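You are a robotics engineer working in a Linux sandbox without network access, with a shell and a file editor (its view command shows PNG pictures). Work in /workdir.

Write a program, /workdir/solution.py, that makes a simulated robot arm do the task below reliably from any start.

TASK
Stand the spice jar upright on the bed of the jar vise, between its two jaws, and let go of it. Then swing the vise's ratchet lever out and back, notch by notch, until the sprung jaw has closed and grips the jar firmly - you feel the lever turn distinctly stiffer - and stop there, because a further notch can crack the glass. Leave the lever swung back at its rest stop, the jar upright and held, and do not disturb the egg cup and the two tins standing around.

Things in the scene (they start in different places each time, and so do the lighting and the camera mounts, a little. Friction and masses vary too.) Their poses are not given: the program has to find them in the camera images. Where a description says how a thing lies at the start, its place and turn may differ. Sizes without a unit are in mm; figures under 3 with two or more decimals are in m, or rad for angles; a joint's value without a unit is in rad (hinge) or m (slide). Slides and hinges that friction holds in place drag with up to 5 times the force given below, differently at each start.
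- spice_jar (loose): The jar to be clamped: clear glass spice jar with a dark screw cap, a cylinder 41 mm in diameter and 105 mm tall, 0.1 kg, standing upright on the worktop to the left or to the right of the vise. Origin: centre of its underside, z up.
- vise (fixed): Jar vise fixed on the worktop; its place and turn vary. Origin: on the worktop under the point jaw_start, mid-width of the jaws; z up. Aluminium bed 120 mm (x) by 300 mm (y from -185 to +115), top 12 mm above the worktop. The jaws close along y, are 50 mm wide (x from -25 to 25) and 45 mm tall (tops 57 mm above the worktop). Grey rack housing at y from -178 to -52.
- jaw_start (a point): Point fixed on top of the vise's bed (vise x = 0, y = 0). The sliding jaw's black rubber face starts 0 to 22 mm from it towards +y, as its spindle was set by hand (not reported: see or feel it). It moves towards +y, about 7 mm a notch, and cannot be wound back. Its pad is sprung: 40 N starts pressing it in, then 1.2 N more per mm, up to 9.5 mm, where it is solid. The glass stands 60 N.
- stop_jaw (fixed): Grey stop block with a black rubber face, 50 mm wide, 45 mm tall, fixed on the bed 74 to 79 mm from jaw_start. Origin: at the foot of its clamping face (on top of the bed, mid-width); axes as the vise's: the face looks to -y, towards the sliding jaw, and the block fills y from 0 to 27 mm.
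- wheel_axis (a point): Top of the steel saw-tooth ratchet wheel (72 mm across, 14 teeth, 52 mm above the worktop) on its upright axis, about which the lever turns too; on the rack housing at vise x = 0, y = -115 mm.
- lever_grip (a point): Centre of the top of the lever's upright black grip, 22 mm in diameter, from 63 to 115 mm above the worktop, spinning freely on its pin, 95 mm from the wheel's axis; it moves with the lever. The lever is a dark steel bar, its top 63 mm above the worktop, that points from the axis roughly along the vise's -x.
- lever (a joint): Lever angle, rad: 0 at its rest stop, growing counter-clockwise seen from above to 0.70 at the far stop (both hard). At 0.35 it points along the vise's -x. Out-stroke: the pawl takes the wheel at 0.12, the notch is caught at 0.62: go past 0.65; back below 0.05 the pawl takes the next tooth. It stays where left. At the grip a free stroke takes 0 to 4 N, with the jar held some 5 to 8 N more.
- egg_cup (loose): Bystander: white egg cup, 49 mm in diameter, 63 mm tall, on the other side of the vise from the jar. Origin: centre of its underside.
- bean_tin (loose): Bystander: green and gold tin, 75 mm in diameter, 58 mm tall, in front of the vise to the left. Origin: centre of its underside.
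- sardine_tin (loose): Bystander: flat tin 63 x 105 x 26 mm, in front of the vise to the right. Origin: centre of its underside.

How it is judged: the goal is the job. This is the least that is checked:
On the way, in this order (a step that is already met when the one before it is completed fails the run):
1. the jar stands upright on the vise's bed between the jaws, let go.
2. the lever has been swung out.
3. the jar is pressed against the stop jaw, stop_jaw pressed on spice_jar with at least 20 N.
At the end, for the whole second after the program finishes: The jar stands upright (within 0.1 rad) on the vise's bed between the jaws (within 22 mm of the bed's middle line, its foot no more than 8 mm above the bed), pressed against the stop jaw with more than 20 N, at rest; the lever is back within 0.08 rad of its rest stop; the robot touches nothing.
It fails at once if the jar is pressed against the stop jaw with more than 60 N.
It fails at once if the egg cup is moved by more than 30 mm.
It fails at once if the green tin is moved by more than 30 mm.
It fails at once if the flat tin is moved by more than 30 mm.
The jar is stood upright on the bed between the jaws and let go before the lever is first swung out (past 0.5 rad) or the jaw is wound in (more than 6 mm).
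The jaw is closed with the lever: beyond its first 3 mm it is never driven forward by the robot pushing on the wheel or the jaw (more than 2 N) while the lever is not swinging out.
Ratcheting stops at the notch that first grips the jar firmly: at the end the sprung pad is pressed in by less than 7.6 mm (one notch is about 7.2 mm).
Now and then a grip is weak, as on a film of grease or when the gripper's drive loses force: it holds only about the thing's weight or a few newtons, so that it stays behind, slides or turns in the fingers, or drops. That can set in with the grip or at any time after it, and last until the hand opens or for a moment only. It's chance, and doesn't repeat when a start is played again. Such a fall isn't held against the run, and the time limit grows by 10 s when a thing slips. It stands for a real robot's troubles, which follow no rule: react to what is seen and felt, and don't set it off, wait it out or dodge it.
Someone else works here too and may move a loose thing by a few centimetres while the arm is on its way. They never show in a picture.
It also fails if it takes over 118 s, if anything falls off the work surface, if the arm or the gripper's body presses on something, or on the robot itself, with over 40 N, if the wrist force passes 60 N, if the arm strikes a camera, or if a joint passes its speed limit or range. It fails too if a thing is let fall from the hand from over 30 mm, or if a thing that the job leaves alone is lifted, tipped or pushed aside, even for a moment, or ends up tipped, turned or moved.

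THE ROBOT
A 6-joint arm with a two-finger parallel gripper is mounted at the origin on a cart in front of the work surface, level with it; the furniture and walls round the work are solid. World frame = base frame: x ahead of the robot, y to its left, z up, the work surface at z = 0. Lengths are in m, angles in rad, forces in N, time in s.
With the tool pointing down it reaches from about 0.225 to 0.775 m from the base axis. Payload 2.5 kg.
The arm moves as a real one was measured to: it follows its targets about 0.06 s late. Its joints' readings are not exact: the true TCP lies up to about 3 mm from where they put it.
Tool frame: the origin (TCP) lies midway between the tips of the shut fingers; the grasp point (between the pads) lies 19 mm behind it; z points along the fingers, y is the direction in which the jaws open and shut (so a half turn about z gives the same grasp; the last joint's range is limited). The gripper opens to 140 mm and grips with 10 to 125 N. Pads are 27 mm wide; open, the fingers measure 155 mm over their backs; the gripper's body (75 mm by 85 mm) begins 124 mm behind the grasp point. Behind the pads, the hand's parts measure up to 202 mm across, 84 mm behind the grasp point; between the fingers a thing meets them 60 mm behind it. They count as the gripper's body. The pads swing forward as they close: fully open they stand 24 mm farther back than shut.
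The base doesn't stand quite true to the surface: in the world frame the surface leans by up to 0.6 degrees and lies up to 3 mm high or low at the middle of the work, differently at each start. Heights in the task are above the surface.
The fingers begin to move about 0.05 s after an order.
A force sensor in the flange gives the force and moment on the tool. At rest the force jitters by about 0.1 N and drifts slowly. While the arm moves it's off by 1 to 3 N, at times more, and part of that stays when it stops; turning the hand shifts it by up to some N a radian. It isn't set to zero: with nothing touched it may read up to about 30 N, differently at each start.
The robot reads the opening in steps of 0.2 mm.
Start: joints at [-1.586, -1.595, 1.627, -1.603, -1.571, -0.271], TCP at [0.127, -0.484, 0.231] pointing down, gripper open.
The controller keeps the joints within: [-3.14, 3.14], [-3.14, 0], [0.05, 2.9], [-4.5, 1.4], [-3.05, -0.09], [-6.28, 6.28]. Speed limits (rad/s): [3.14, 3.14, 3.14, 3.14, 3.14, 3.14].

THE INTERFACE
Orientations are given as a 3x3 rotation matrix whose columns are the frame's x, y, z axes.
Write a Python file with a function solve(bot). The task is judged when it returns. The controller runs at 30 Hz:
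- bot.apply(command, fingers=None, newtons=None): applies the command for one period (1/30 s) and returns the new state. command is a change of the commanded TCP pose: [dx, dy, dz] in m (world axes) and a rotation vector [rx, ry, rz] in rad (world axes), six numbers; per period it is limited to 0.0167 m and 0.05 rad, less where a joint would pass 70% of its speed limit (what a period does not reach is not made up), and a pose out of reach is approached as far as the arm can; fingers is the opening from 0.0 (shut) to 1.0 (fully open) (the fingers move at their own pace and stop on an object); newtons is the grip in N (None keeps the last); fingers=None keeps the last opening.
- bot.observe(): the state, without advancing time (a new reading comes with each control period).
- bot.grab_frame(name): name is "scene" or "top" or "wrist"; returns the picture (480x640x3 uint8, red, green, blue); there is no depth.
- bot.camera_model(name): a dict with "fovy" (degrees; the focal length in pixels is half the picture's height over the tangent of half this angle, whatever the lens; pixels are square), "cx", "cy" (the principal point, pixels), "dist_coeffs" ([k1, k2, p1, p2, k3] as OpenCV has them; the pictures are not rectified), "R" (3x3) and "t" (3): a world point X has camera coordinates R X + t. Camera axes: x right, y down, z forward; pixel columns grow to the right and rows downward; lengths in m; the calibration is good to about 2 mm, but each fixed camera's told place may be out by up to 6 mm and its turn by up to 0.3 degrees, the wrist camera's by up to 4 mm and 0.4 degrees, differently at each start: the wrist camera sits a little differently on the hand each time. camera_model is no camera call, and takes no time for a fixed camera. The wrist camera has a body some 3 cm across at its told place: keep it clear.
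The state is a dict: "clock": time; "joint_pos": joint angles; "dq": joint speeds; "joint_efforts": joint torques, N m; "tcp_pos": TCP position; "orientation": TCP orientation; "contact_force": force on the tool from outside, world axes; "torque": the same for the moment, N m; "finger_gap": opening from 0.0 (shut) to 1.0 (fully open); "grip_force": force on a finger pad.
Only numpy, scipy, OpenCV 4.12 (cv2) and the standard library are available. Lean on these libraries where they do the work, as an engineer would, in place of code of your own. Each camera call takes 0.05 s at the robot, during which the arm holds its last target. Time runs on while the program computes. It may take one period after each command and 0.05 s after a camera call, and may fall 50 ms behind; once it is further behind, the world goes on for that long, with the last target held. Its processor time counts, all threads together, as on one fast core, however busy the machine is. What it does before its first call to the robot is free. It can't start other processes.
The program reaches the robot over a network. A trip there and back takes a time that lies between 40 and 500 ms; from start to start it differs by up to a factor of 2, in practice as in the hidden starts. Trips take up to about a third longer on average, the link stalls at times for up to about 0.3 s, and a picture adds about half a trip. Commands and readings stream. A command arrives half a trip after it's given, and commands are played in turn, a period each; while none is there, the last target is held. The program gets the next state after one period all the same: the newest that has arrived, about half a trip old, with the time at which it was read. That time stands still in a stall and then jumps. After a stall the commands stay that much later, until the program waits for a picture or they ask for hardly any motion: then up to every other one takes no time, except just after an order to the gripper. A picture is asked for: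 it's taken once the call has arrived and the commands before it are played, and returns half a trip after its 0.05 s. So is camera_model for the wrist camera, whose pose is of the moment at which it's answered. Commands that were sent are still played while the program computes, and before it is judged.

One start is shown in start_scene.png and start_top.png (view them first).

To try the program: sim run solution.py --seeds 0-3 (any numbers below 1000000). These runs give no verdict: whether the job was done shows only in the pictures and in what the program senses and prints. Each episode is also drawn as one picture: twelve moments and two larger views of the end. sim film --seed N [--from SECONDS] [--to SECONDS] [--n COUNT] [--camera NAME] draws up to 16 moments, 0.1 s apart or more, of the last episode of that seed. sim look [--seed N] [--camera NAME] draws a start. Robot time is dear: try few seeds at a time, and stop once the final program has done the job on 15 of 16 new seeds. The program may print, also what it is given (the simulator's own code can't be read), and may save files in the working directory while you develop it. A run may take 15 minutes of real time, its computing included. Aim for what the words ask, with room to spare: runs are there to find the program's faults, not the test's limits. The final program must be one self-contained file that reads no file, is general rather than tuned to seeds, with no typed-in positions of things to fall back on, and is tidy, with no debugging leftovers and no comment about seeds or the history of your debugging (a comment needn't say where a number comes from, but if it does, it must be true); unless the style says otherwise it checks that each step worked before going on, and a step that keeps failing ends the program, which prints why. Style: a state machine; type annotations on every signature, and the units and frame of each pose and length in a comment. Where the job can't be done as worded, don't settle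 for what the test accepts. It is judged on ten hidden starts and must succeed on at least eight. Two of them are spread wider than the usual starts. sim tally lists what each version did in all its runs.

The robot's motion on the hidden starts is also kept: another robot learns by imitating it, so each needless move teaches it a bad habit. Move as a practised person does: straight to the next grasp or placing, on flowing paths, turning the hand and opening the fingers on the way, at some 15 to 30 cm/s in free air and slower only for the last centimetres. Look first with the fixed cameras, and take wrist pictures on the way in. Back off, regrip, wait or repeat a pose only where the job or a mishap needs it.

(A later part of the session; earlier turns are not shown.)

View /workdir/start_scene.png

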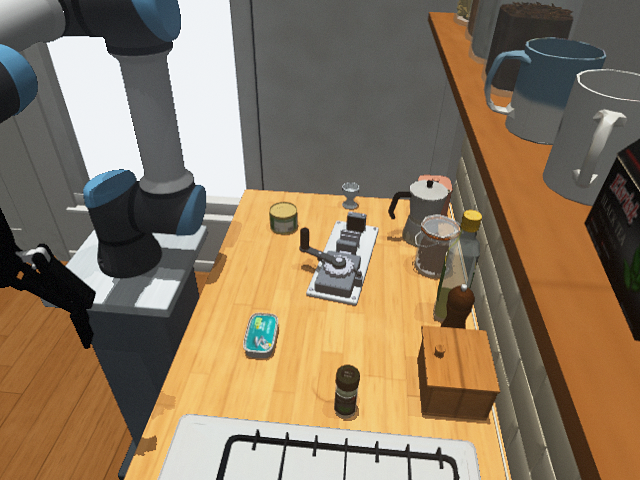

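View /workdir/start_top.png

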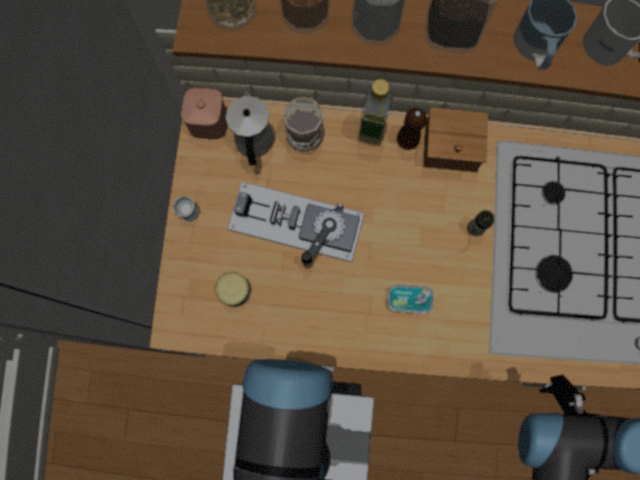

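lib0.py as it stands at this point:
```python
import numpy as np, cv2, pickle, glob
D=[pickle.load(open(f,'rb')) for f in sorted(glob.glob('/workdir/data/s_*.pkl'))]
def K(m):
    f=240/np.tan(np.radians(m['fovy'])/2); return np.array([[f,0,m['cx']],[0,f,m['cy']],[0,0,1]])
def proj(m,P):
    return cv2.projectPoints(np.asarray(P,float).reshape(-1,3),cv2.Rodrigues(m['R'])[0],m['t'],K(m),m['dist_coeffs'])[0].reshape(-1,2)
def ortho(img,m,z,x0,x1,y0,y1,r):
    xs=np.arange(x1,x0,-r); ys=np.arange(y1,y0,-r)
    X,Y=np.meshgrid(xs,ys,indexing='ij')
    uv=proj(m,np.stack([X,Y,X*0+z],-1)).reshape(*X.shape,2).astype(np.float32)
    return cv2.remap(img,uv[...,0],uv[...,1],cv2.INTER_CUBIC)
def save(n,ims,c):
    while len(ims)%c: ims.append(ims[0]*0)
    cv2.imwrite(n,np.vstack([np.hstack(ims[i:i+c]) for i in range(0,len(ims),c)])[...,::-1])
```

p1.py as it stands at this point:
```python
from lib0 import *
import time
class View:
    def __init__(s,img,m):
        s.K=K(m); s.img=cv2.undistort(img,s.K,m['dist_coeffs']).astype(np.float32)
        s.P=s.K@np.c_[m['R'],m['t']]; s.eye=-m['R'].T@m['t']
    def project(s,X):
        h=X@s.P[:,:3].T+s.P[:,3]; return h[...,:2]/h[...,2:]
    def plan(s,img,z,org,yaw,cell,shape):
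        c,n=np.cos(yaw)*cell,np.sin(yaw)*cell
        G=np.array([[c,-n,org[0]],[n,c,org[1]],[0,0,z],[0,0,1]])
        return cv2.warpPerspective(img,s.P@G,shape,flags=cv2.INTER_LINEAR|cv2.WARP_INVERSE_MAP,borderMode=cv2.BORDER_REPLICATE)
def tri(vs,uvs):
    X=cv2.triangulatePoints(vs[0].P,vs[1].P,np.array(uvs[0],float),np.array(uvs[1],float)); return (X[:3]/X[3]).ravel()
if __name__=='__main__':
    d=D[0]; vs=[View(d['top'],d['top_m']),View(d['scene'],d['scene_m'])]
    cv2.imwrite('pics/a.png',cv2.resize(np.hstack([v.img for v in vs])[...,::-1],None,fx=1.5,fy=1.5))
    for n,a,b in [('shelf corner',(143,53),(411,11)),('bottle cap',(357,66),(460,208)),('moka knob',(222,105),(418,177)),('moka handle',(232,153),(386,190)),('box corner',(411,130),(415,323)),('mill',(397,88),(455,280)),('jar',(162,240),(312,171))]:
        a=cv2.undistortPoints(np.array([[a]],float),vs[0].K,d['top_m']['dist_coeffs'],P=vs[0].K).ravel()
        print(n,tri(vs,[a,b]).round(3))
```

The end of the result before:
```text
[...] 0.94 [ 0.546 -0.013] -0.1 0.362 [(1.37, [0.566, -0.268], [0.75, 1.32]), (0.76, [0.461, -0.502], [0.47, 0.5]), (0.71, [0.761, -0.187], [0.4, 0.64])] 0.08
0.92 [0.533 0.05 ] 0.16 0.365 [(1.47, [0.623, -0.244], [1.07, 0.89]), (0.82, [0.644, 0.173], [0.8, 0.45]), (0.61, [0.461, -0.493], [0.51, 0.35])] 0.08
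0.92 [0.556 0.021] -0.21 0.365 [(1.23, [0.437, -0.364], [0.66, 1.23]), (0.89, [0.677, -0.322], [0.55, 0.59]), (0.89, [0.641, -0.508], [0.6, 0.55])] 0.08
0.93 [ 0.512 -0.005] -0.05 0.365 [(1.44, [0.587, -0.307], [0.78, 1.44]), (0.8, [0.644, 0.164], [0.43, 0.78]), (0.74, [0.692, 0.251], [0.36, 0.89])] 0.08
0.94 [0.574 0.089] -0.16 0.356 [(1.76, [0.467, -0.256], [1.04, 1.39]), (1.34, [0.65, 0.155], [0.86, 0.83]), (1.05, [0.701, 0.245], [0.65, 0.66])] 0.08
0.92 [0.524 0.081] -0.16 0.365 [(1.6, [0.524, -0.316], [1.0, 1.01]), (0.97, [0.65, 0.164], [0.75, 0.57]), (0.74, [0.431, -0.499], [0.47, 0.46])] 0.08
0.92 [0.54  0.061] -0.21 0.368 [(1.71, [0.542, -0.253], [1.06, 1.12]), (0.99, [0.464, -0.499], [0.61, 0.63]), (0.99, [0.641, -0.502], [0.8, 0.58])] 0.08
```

```bash
cd /workdir; mkdir -p logs; cat > rec.py <<'E'

# ---- development recorder (appended to a copy of the program) ----
import pickle as _pk, os as _os, time as _tm
class _Rec:
    def __init__(s,b): s.b=b; s.steps=[]; s.pics=[]; s.models=[]
    def apply(s,c,fingers=None,newtons=None):
        r=s.b.apply(c,fingers,newtons); s.steps.append((np.array(c),fingers,newtons,r)); return r
    def observe(s): return s.b.observe()
    def grab_frame(s,n):
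        im=s.b.grab_frame(n); s.pics.append((n,im,s.b.observe(),len(s.steps))); return im
    def camera_model(s,n):
        m=s.b.camera_model(n); s.models.append((n,m,s.b.observe())); return m
_solve=solve
def solve(bot):
    r=_Rec(bot); name=f'/workdir/logs/{int(_tm.time()*100)%10**7}_{_os.getpid()}.pkl'; print('LOG',name)
    try: _solve(r)
    finally: _pk.dump((r.steps,r.pics,r.models),open(name,'wb'))
E
cat > ex2b.py <<'E'
from scipy.spatial.transform import Rotation
from scipy.ndimage import uniform_filter1d
LEAN=np.radians(15)
def att(yaw,lean): return Rotation.from_euler('ZYX',[yaw,-lean,np.pi])
class Arm:
    def __init__(s,bot):
        s.bot=bot; s.s=bot.observe(); e=Rotation.from_matrix(s.s['orientation']).as_euler('ZYX'); s.pose=np.r_[s.s['tcp_pos'],e[0],-e[1]]
    def step(s,p,f=None,n=None):
        rv=(att(*p[3:])*att(*s.pose[3:]).inv()).as_rotvec(); s.s=s.bot.apply(np.r_[p[:3]-s.pose[:3],rv],f,n); s.pose=p.copy()
    def glide(s,legs,f=None,w=7):
        pts=[s.pose]
        for p,v in legs:
            p=np.array(p,float); d=p-pts[-1]; n=max(1,int(np.ceil(30*max(np.linalg.norm(d[:3])/v,np.linalg.norm(d[3:])/1.2))))
            pts+=list(np.linspace(pts[-1],p,n+1)[1:])
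        a=np.pad(pts,((w-1,w-1),(0,0)),'edge')
        for i in range(2): a=uniform_filter1d(a,w,0,mode='nearest')
        for p in a[1:]: s.step(p,f)
    def hold(s,n,f=None,N=None):
        for i in range(n): s.step(s.pose,f,N)
def solve(bot):
    a=Arm(bot); bot.camera_model('wrist')
    top,scene=[View(bot.grab_frame(n),bot.camera_model(n)) for n in('top','scene')]
    v=find_vise(top); w=find_wall(top,v); j=np.array(find_jar(top,scene,v,w)[0][1]); print(v,w,j)
    vy=v[2]; ex=np.array([np.cos(vy),np.sin(vy)]); ey=np.array([-ex[1],ex[0]])
    def V(x,y,z): return [*(v[1]+x*ex+y*ey),z,vy,LEAN]
    yaw=1.3 if j[1]>.2 else vy; e=np.array([np.cos(yaw),np.sin(yaw)])
    a.glide([([.38,-.2,.23,-.5,LEAN/2],.3),([*(j-.04*e),.15,yaw,LEAN],.3)],.6); a.hold(2); bot.grab_frame('wrist')
    a.glide([([*(j-.01*e),.115,yaw,LEAN],.15),([*j,.066,yaw,LEAN],.1)]); a.hold(25,0,30);bot.grab_frame('wrist')
    a.glide([([*j,.2,yaw,LEAN],.2),(V(-.06,.05,.2),.25),(V(-.06,.05,.155),.25)]); a.hold(2); bot.grab_frame('wrist')
    a.glide([(V(0,.048,.15),.1)]); a.hold(2); bot.grab_frame('wrist')
    a.glide([(V(0,.048,.088),.1)]); a.hold(2); bot.grab_frame('wrist')
    a.glide([(V(0,.048,.073),.015)]); a.hold(10); bot.grab_frame('wrist')
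    a.hold(15,.45)
    a.glide([(V(-.015,.048,.15),.15),(V(-.11,-.082,.15),.25)]); a.hold(2); bot.grab_frame('wrist')
E
(sed -n '1,/^D=/p' lib0.py | grep -v '^D='; sed -n '/^def K/,/^def proj/p' lib0.py | head -2; sed -n '/^class View/,/^def tri/p' p1.py | head -n -1; sed -n '/^CELL/,/^if __name/p' p2.py | head -n -1) > base0.py; cat base0.py ex2b.py rec.py > ex2.py; sim run ex2.py --seeds 0-1
cat > show.py <<'E'
import sys,pickle
from lib0 import save
st,pics,ms=pickle.load(open(sys.argv[1],'rb'))
save(sys.argv[2] if len(sys.argv)>2 else 'pics/a.png',[p[1] for p in pics if p[0]=='wrist' or len(sys.argv)>3],3)
E
```

```text
seed 0: ran (18.5 s, 0.08 s of it while the program computed)
  peaks (forces smoothed over 0.04 s; joint_speed as a share of its limit): {'wrist_N': 48.55, 'joint_speed': 0.22}
  printed:
    LOG /workdir/logs/1346979_1261.pkl
    (0.9227403402328491, array([ 0.52419399, -0.05432664]), np.float64(-0.20943951023931956)) 0.362 [ 0.635 -0.229]
seed 1: ran (19.27 s, 0.08 s of it while the program computed)
  peaks (forces smoothed over 0.04 s; joint_speed as a share of its limit): {'wrist_N': 35.88, 'joint_speed': 0.25}
  printed:
    LOG /workdir/logs/1346979_1262.pkl
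    (0.934572696685791, array([0.55532454, 0.05254151]), np.float64(0.20943951023931956)) 0.368 [0.452 0.311]
seed 0 drawn, picture: /workdir/pics/film_23_0.png
seed 1 drawn, picture: /workdir/pics/film_23_1.png
2 run
```

```bash
cd /workdir; mv logs/*1261.pkl logs/e0.pkl; mv logs/*1262.pkl logs/e1.pkl; python3 show.py logs/e0.pkl pics/a.png; python3 show.py logs/e1.pkl pics/b.png; python3 -c "import matplotlib; print(matplotlib.__version__)"
```

View /workdir/pics/a.png

View /workdir/pics/b.png

```text
Traceback (most recent call last):
  File "<string>", line 1, in <module>
    import matplotlib; print(matplotlib.__version__)
    ^^^^^^^^^^^^^^^^^
ModuleNotFoundError: No module named 'matplotlib'
```

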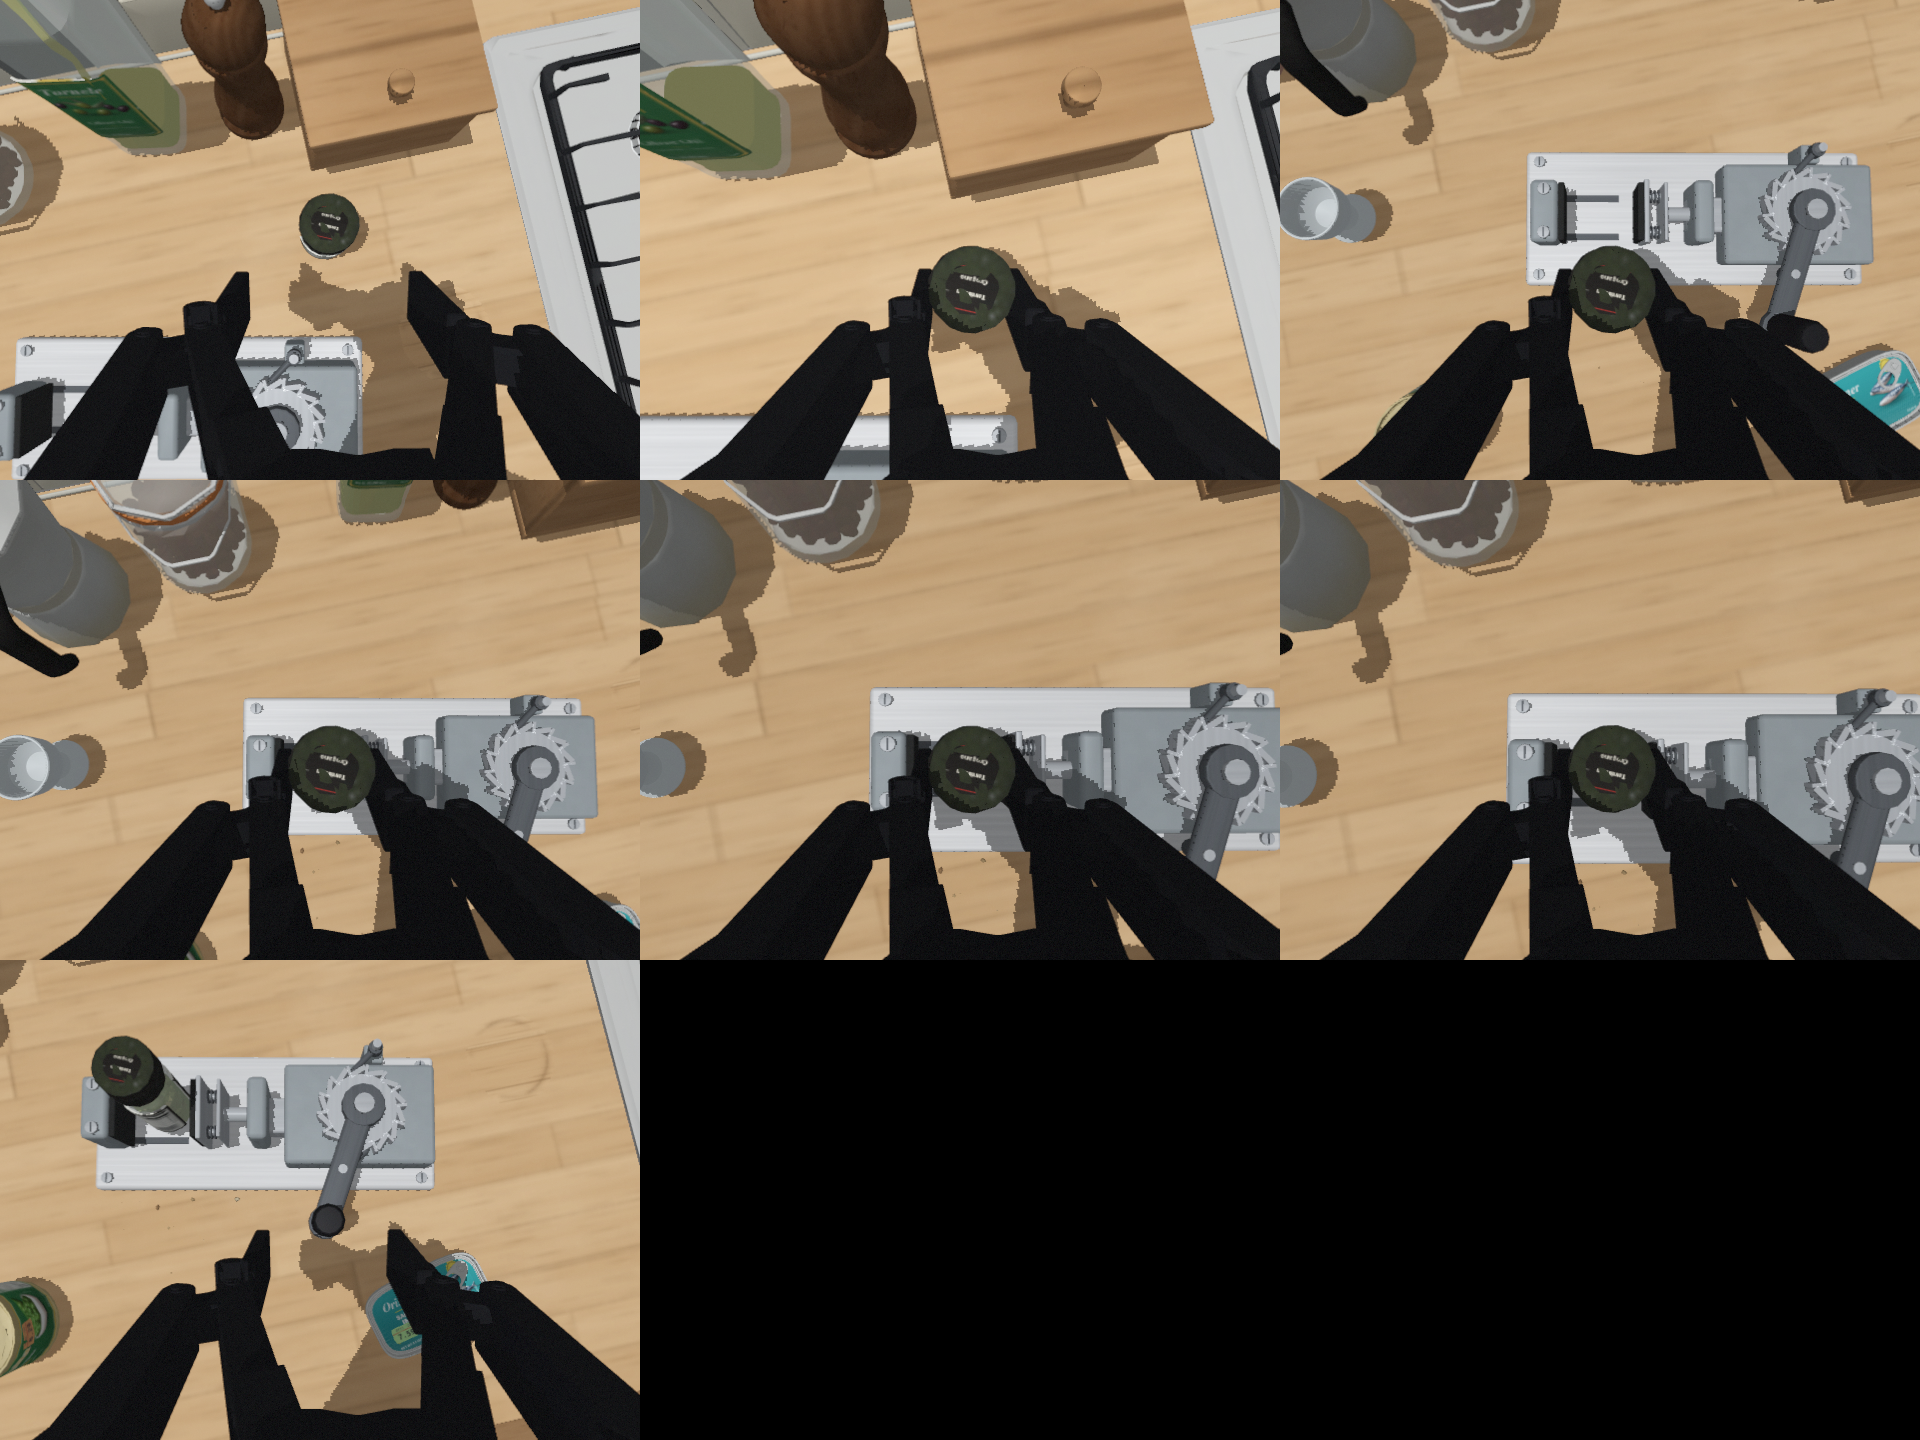

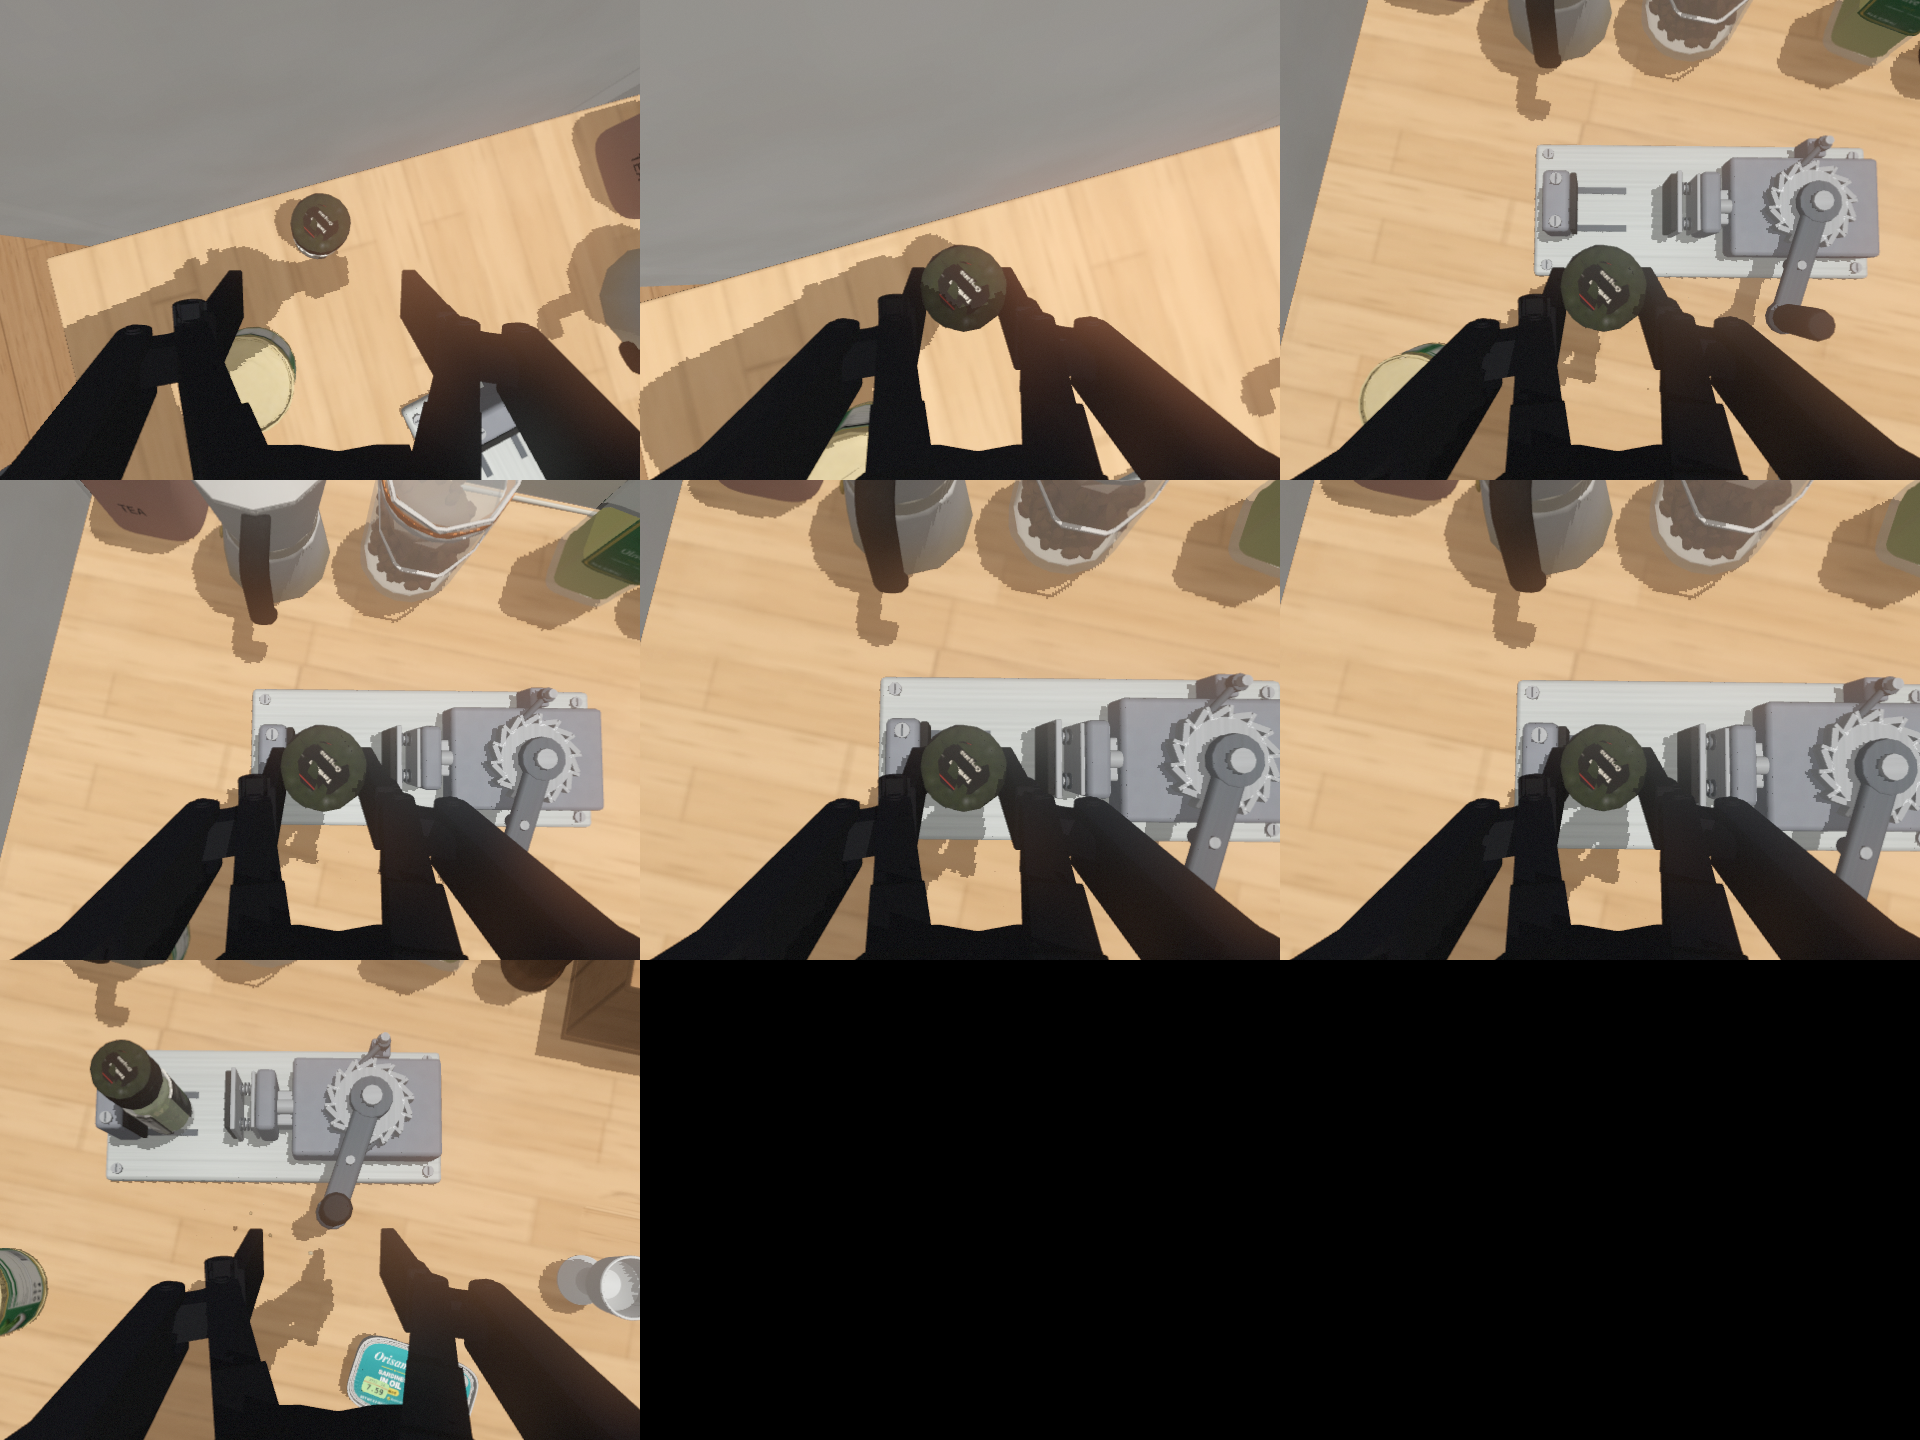

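```bash
cd /workdir; cat > plot.py <<'E'
import numpy as np, cv2
COL=[(200,0,0),(0,140,0),(0,0,220),(200,0,200),(0,160,200),(0,0,0),(150,150,0),(120,120,120)]
def panel(series,title='',W=900,H=300,yl=None):
    im=np.full((H,W,3),255,np.uint8)
    xs=np.concatenate([s[0] for s in series]); ys=np.concatenate([s[1] for s in series])
    x0,x1=xs.min(),xs.max(); y0,y1=yl or (ys.min()-1e-6,ys.max()+1e-6)
    fx=lambda x:50+(x-x0)/(x1-x0)*(W-60); fy=lambda y:H-20-(y-y0)/(y1-y0)*(H-35)
    def ticks(a,b,n):
        st=10**np.floor(np.log10((b-a)/n)); st*=next(k for k in(1,2,5,10) if (b-a)/st/k<=n); return np.arange(np.ceil(a/st)*st,b,st)
    for x in ticks(x0,x1,16): cv2.line(im,(int(fx(x)),10),(int(fx(x)),H-20),(225,)*3); cv2.putText(im,f'{x:.3g}',(int(fx(x))-10,H-5),0,.4,(0,0,0))
    for y in ticks(y0,y1,10): cv2.line(im,(50,int(fy(y))),(W-10,int(fy(y))),(225,)*3); cv2.putText(im,f'{round(y,6):.3g}',(2,int(fy(y))+4),0,.4,(0,0,0))
    for i,s in enumerate(series): cv2.polylines(im,[np.int32(np.c_[fx(np.array(s[0])),fy(np.array(s[1]))]*16)],False,COL[i%8][::-1],1,cv2.LINE_AA,4)
    cv2.putText(im,title,(60,14),0,.5,(0,0,0)); return im
def sheet(n,ps,c):
    while len(ps)%c: ps.append(ps[0]*0+255)
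    cv2.imwrite(n,np.vstack([np.hstack(ps[i:i+c]) for i in range(0,len(ps),c)]))
E
cat > tr.py <<'E'
import sys,pickle
from plot import *
cols=[]
for f in sys.argv[1:]:
    st,pics,ms=pickle.load(open(f,'rb')); S=[s[3] for s in st]; g=lambda k:np.array([s[k] for s in S]); t=g('clock'); F=g('contact_force'); F=F-F[0]
    cols.append([panel([(t,g('tcp_pos')[:,i]) for i in range(3)],f),panel([(t,F[:,i]) for i in range(3)],'F',yl=(-12,12)),panel([(t,g('finger_gap')*140),(t,g('grip_force'))],'gap, grip'),panel([(t,(g('torque')-g('torque')[0])[:,i]) for i in range(3)],'T')])
sheet('pics/a.png',[c[i] for i in range(4) for c in cols],len(cols))
E
python3 tr.py logs/e0.pkl logs/e1.pkl
python3 -c "
import pickle,numpy as np,cv2
from lib0 import save
np.set_printoptions(precision=4,suppress=True,linewidth=150)
ims=[]
for f in ('e0','e1'):
    st,pics,ms=pickle.load(open(f'logs/{f}.pkl','rb'))
    cmd=ms[0][2]['tcp_pos']+np.cumsum([s[0][:3] for s in st],0)
    for p in pics[2:]: print(p[3],p[2]['clock'],st[p[3]-1][3]['clock'],cmd[p[3]-1],p[2]['tcp_pos']-cmd[p[3]-1],p[2]['finger_gap']*140)
    for i in range(pics[6][3],pics[7][3],2): s=st[i][3]; print(i,s['clock'],cmd[i][2].round(4),s['tcp_pos'][2].round(4),s['contact_force'],round(s['finger_gap']*140,1),round(s['grip_force'],1))
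    ims+=[cv2.resize(pics[4][1][120:360,230:630],None,fx=2.4,fy=2.4,interpolation=cv2.INTER_CUBIC),cv2.resize(pics[-1][1][60:300,60:460],None,fx=2.4,fy=2.4,interpolation=cv2.INTER_CUBIC)]
save('pics/b.png',ims,2)
"
```

View /workdir/pics/a.png

View /workdir/pics/b.png

```text
77 3.9417 3.5417 [ 0.5959 -0.2207  0.15  ] [ 0.  0. -0.] 84.071
140 6.4417 6.0333 [ 0.635 -0.229  0.066] [ 0.0002 -0.0001  0.0003] 39.248
216 9.375 8.975 [0.4759 0.007  0.155 ] [-0.0001  0.0001 -0.0002] 39.248
249 10.8833 10.475 [ 0.5342 -0.0074  0.15  ] [-0.0001  0.     -0.0002] 39.248
282 12.3917 11.9833 [ 0.5342 -0.0074  0.088 ] [-0.0001  0.     -0.0002] 39.248
334 14.525 14.1 [ 0.5342 -0.0074  0.073 ] [ 0.0037 -0.001   0.005 ] 39.248
399 17.0833 16.6917 [ 0.3996 -0.1117  0.15  ] [-0. -0.  0.] 63.10899999999999
282 12.4167 0.088 0.0878 [ -4.9759   1.4365 -10.0579] 39.2 30.2
284 12.4917 0.0879 0.0878 [-4.8212  1.5247 -9.6316] 39.2 30.2
286 12.5417 0.0876 0.0878 [-4.8442  1.352  -9.9345] 39.2 30.2
288 12.625 0.0871 0.0878 [-4.7893  1.4287 -9.7904] 39.2 30.2
290 12.6917 0.0864 0.0878 [-4.9155  1.4098 -9.8419] 39.2 30.2
292 12.75 0.0855 0.0878 [-5.0819  1.3947 -9.6308] 39.2 30.2
294 12.825 0.0845 0.0876 [-4.6545  1.556  -9.7608] 39.2 30.2
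296 12.8833 0.0835 0.0872 [-4.8818  1.518  -9.5105] 39.2 30.2
298 12.95 0.0825 0.0866 [-4.8501  0.9467 -9.5362] 39.2 30.2
300 13.025 0.0815 0.0856 [-4.5035  0.6336 -9.7447] 39.2 30.2
302 13.0667 0.0805 0.085 [-4.1546  1.4847 -9.5693] 39.2 30.2
304 13.1417 0.0795 0.0839 [-4.463   0.9008 -9.5309] 39.2 30.2
306 13.225 0.0785 0.0826 [-4.9044  0.8967 -9.6918] 39.2 30.2
308 13.275 0.0775 0.0819 [ -5.0356   1.0972 -10.4106] 39.2 30.2
310 13.3417 0.0765 0.0809 [-5.1027  1.0799 -9.6429] 39.2 30.2
312 13.425 0.0755 0.0796 [-5.1741  1.6687 -9.4414] 39.2 30.2
314 13.4833 0.0746 0.079 [-7.3524  1.8932 -0.9827] 39.2 31.0
316 13.5583 0.0739 0.0788 [-7.7078  1.6346  7.3595] 39.2 31.6
318 13.625 0.0734 0.0786 [-8.4037  1.3724 14.7158] 39.2 32.3
320 13.6833 0.0731 0.0785 [-8.5554  1.7071 21.6164] 39.2 32.8
322 13.75 0.073 0.0783 [-9.406   1.8988 28.4019] 39.2 33.4
324 13.825 0.073 0.0782 [-10.03     0.7208  33.2118] 39.2 34.0
326 13.8667 0.073 0.0781 [-11.3907   0.8932  36.0585] 39.2 34.3
328 13.9583 0.073 0.078 [-13.0862   2.1143  39.835 ] 39.2 34.4
330 14.025 0.073 0.078 [-12.4072   2.133   39.6016] 39.2 34.4
332 14.0917 0.073 0.078 [-12.4271   2.13    39.3208] 39.2 34.5
102 4.8333 4.4167 [0.4413 0.2725 0.15  ] [-0.  0. -0.] 84.071
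165 7.3667 6.9167 [0.452 0.311 0.066] [0.0002 0.0001 0.0002] 39.248
234 10.0583 9.6583 [0.4862 0.089  0.155 ] [-0.0001  0.     -0.0001] 39.248
267 11.575 11.175 [0.5453 0.0995 0.15  ] [-0.0001 -0.     -0.0001] 39.248
300 13.1167 12.6833 [0.5453 0.0995 0.088 ] [ 0.     -0.0003 -0.    ] 39.248
352 15.2667 14.8417 [0.5453 0.0995 0.073 ] [ 0.0029 -0.      0.0038] 39.248
417 17.8667 17.4333 [ 0.4648 -0.0505  0.15  ] [-0. -0.  0.] 62.885999999999996
300 13.15 0.088 0.088 [ 0.8777  0.7802 -1.0174] 39.2 30.0
302 13.2167 0.0879 0.088 [ 1.2018  0.6827 -0.7949] 39.2 30.0
304 13.2833 0.0876 0.088 [ 1.0619  0.9613 -0.9127] 39.2 30.0
306 13.3417 0.0871 0.088 [ 1.0171  1.1579 -0.8471] 39.2 30.0
308 13.4083 0.0864 0.088 [ 0.9368  0.7806 -1.0326] 39.2 30.0
310 13.475 0.0855 0.088 [ 0.692   0.8694 -0.3772] 39.2 30.0
312 13.55 0.0845 0.0878 [ 1.0386  1.0285 -0.3691] 39.2 30.0
314 13.6 0.0835 0.0876 [ 1.0342  0.7847 -0.344 ] 39.2 30.0
316 13.675 0.0825 0.087 [ 1.1715  0.8054 -0.3427] 39.2 30.0
318 13.75 0.0815 0.086 [ 1.3733  1.0551 -0.3293] 39.2 30.0
320 13.7917 0.0805 0.0854 [ 1.4786  1.119  -0.91  ] 39.2 30.0
322 13.875 0.0795 0.0842 [ 1.418   1.0528 -0.5632] 39.2 30.0
324 13.9417 0.0785 0.0832 [ 0.9139  1.2372 -0.958 ] 39.2 30.0
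326 14.0 0.0775 0.0823 [ 1.1069  0.9688 -0.4746] 39.2 30.0
328 14.0833 0.0765 0.0811 [ 1.2825  1.1674 -0.204 ] 39.2 30.0
330 14.1417 0.0755 0.0802 [ 0.9012  1.1457 -0.2078] 39.2 30.0
332 14.2083 0.0746 0.0792 [1.1624 1.0946 0.0726] 39.2 30.0
334 14.2833 0.0739 0.0781 [ 0.7134  1.1799 -0.0649] 39.2 30.0
336 14.35 0.0734 0.0774 [-0.4363  1.8143  8.7083] 39.2 30.7
338 14.4083 0.0731 0.0772 [-1.584   2.8028 15.3223] 39.2 31.2
340 14.475 0.073 0.0771 [-2.7469  3.0871 22.3194] 39.2 31.8
342 14.5417 0.073 0.0769 [-2.6103  2.8974 27.4281] 39.2 32.2
344 14.6167 0.073 0.0768 [-3.9342  3.0411 32.849 ] 39.2 32.7
346 14.675 0.073 0.0768 [-3.9145  2.9507 34.4157] 39.2 32.9
348 14.75 0.073 0.0767 [-3.9956  2.6954 35.0206] 39.2 32.9
350 14.8167 0.073 0.0768 [-4.2009  2.6762 34.9441] 39.2 32.9
```

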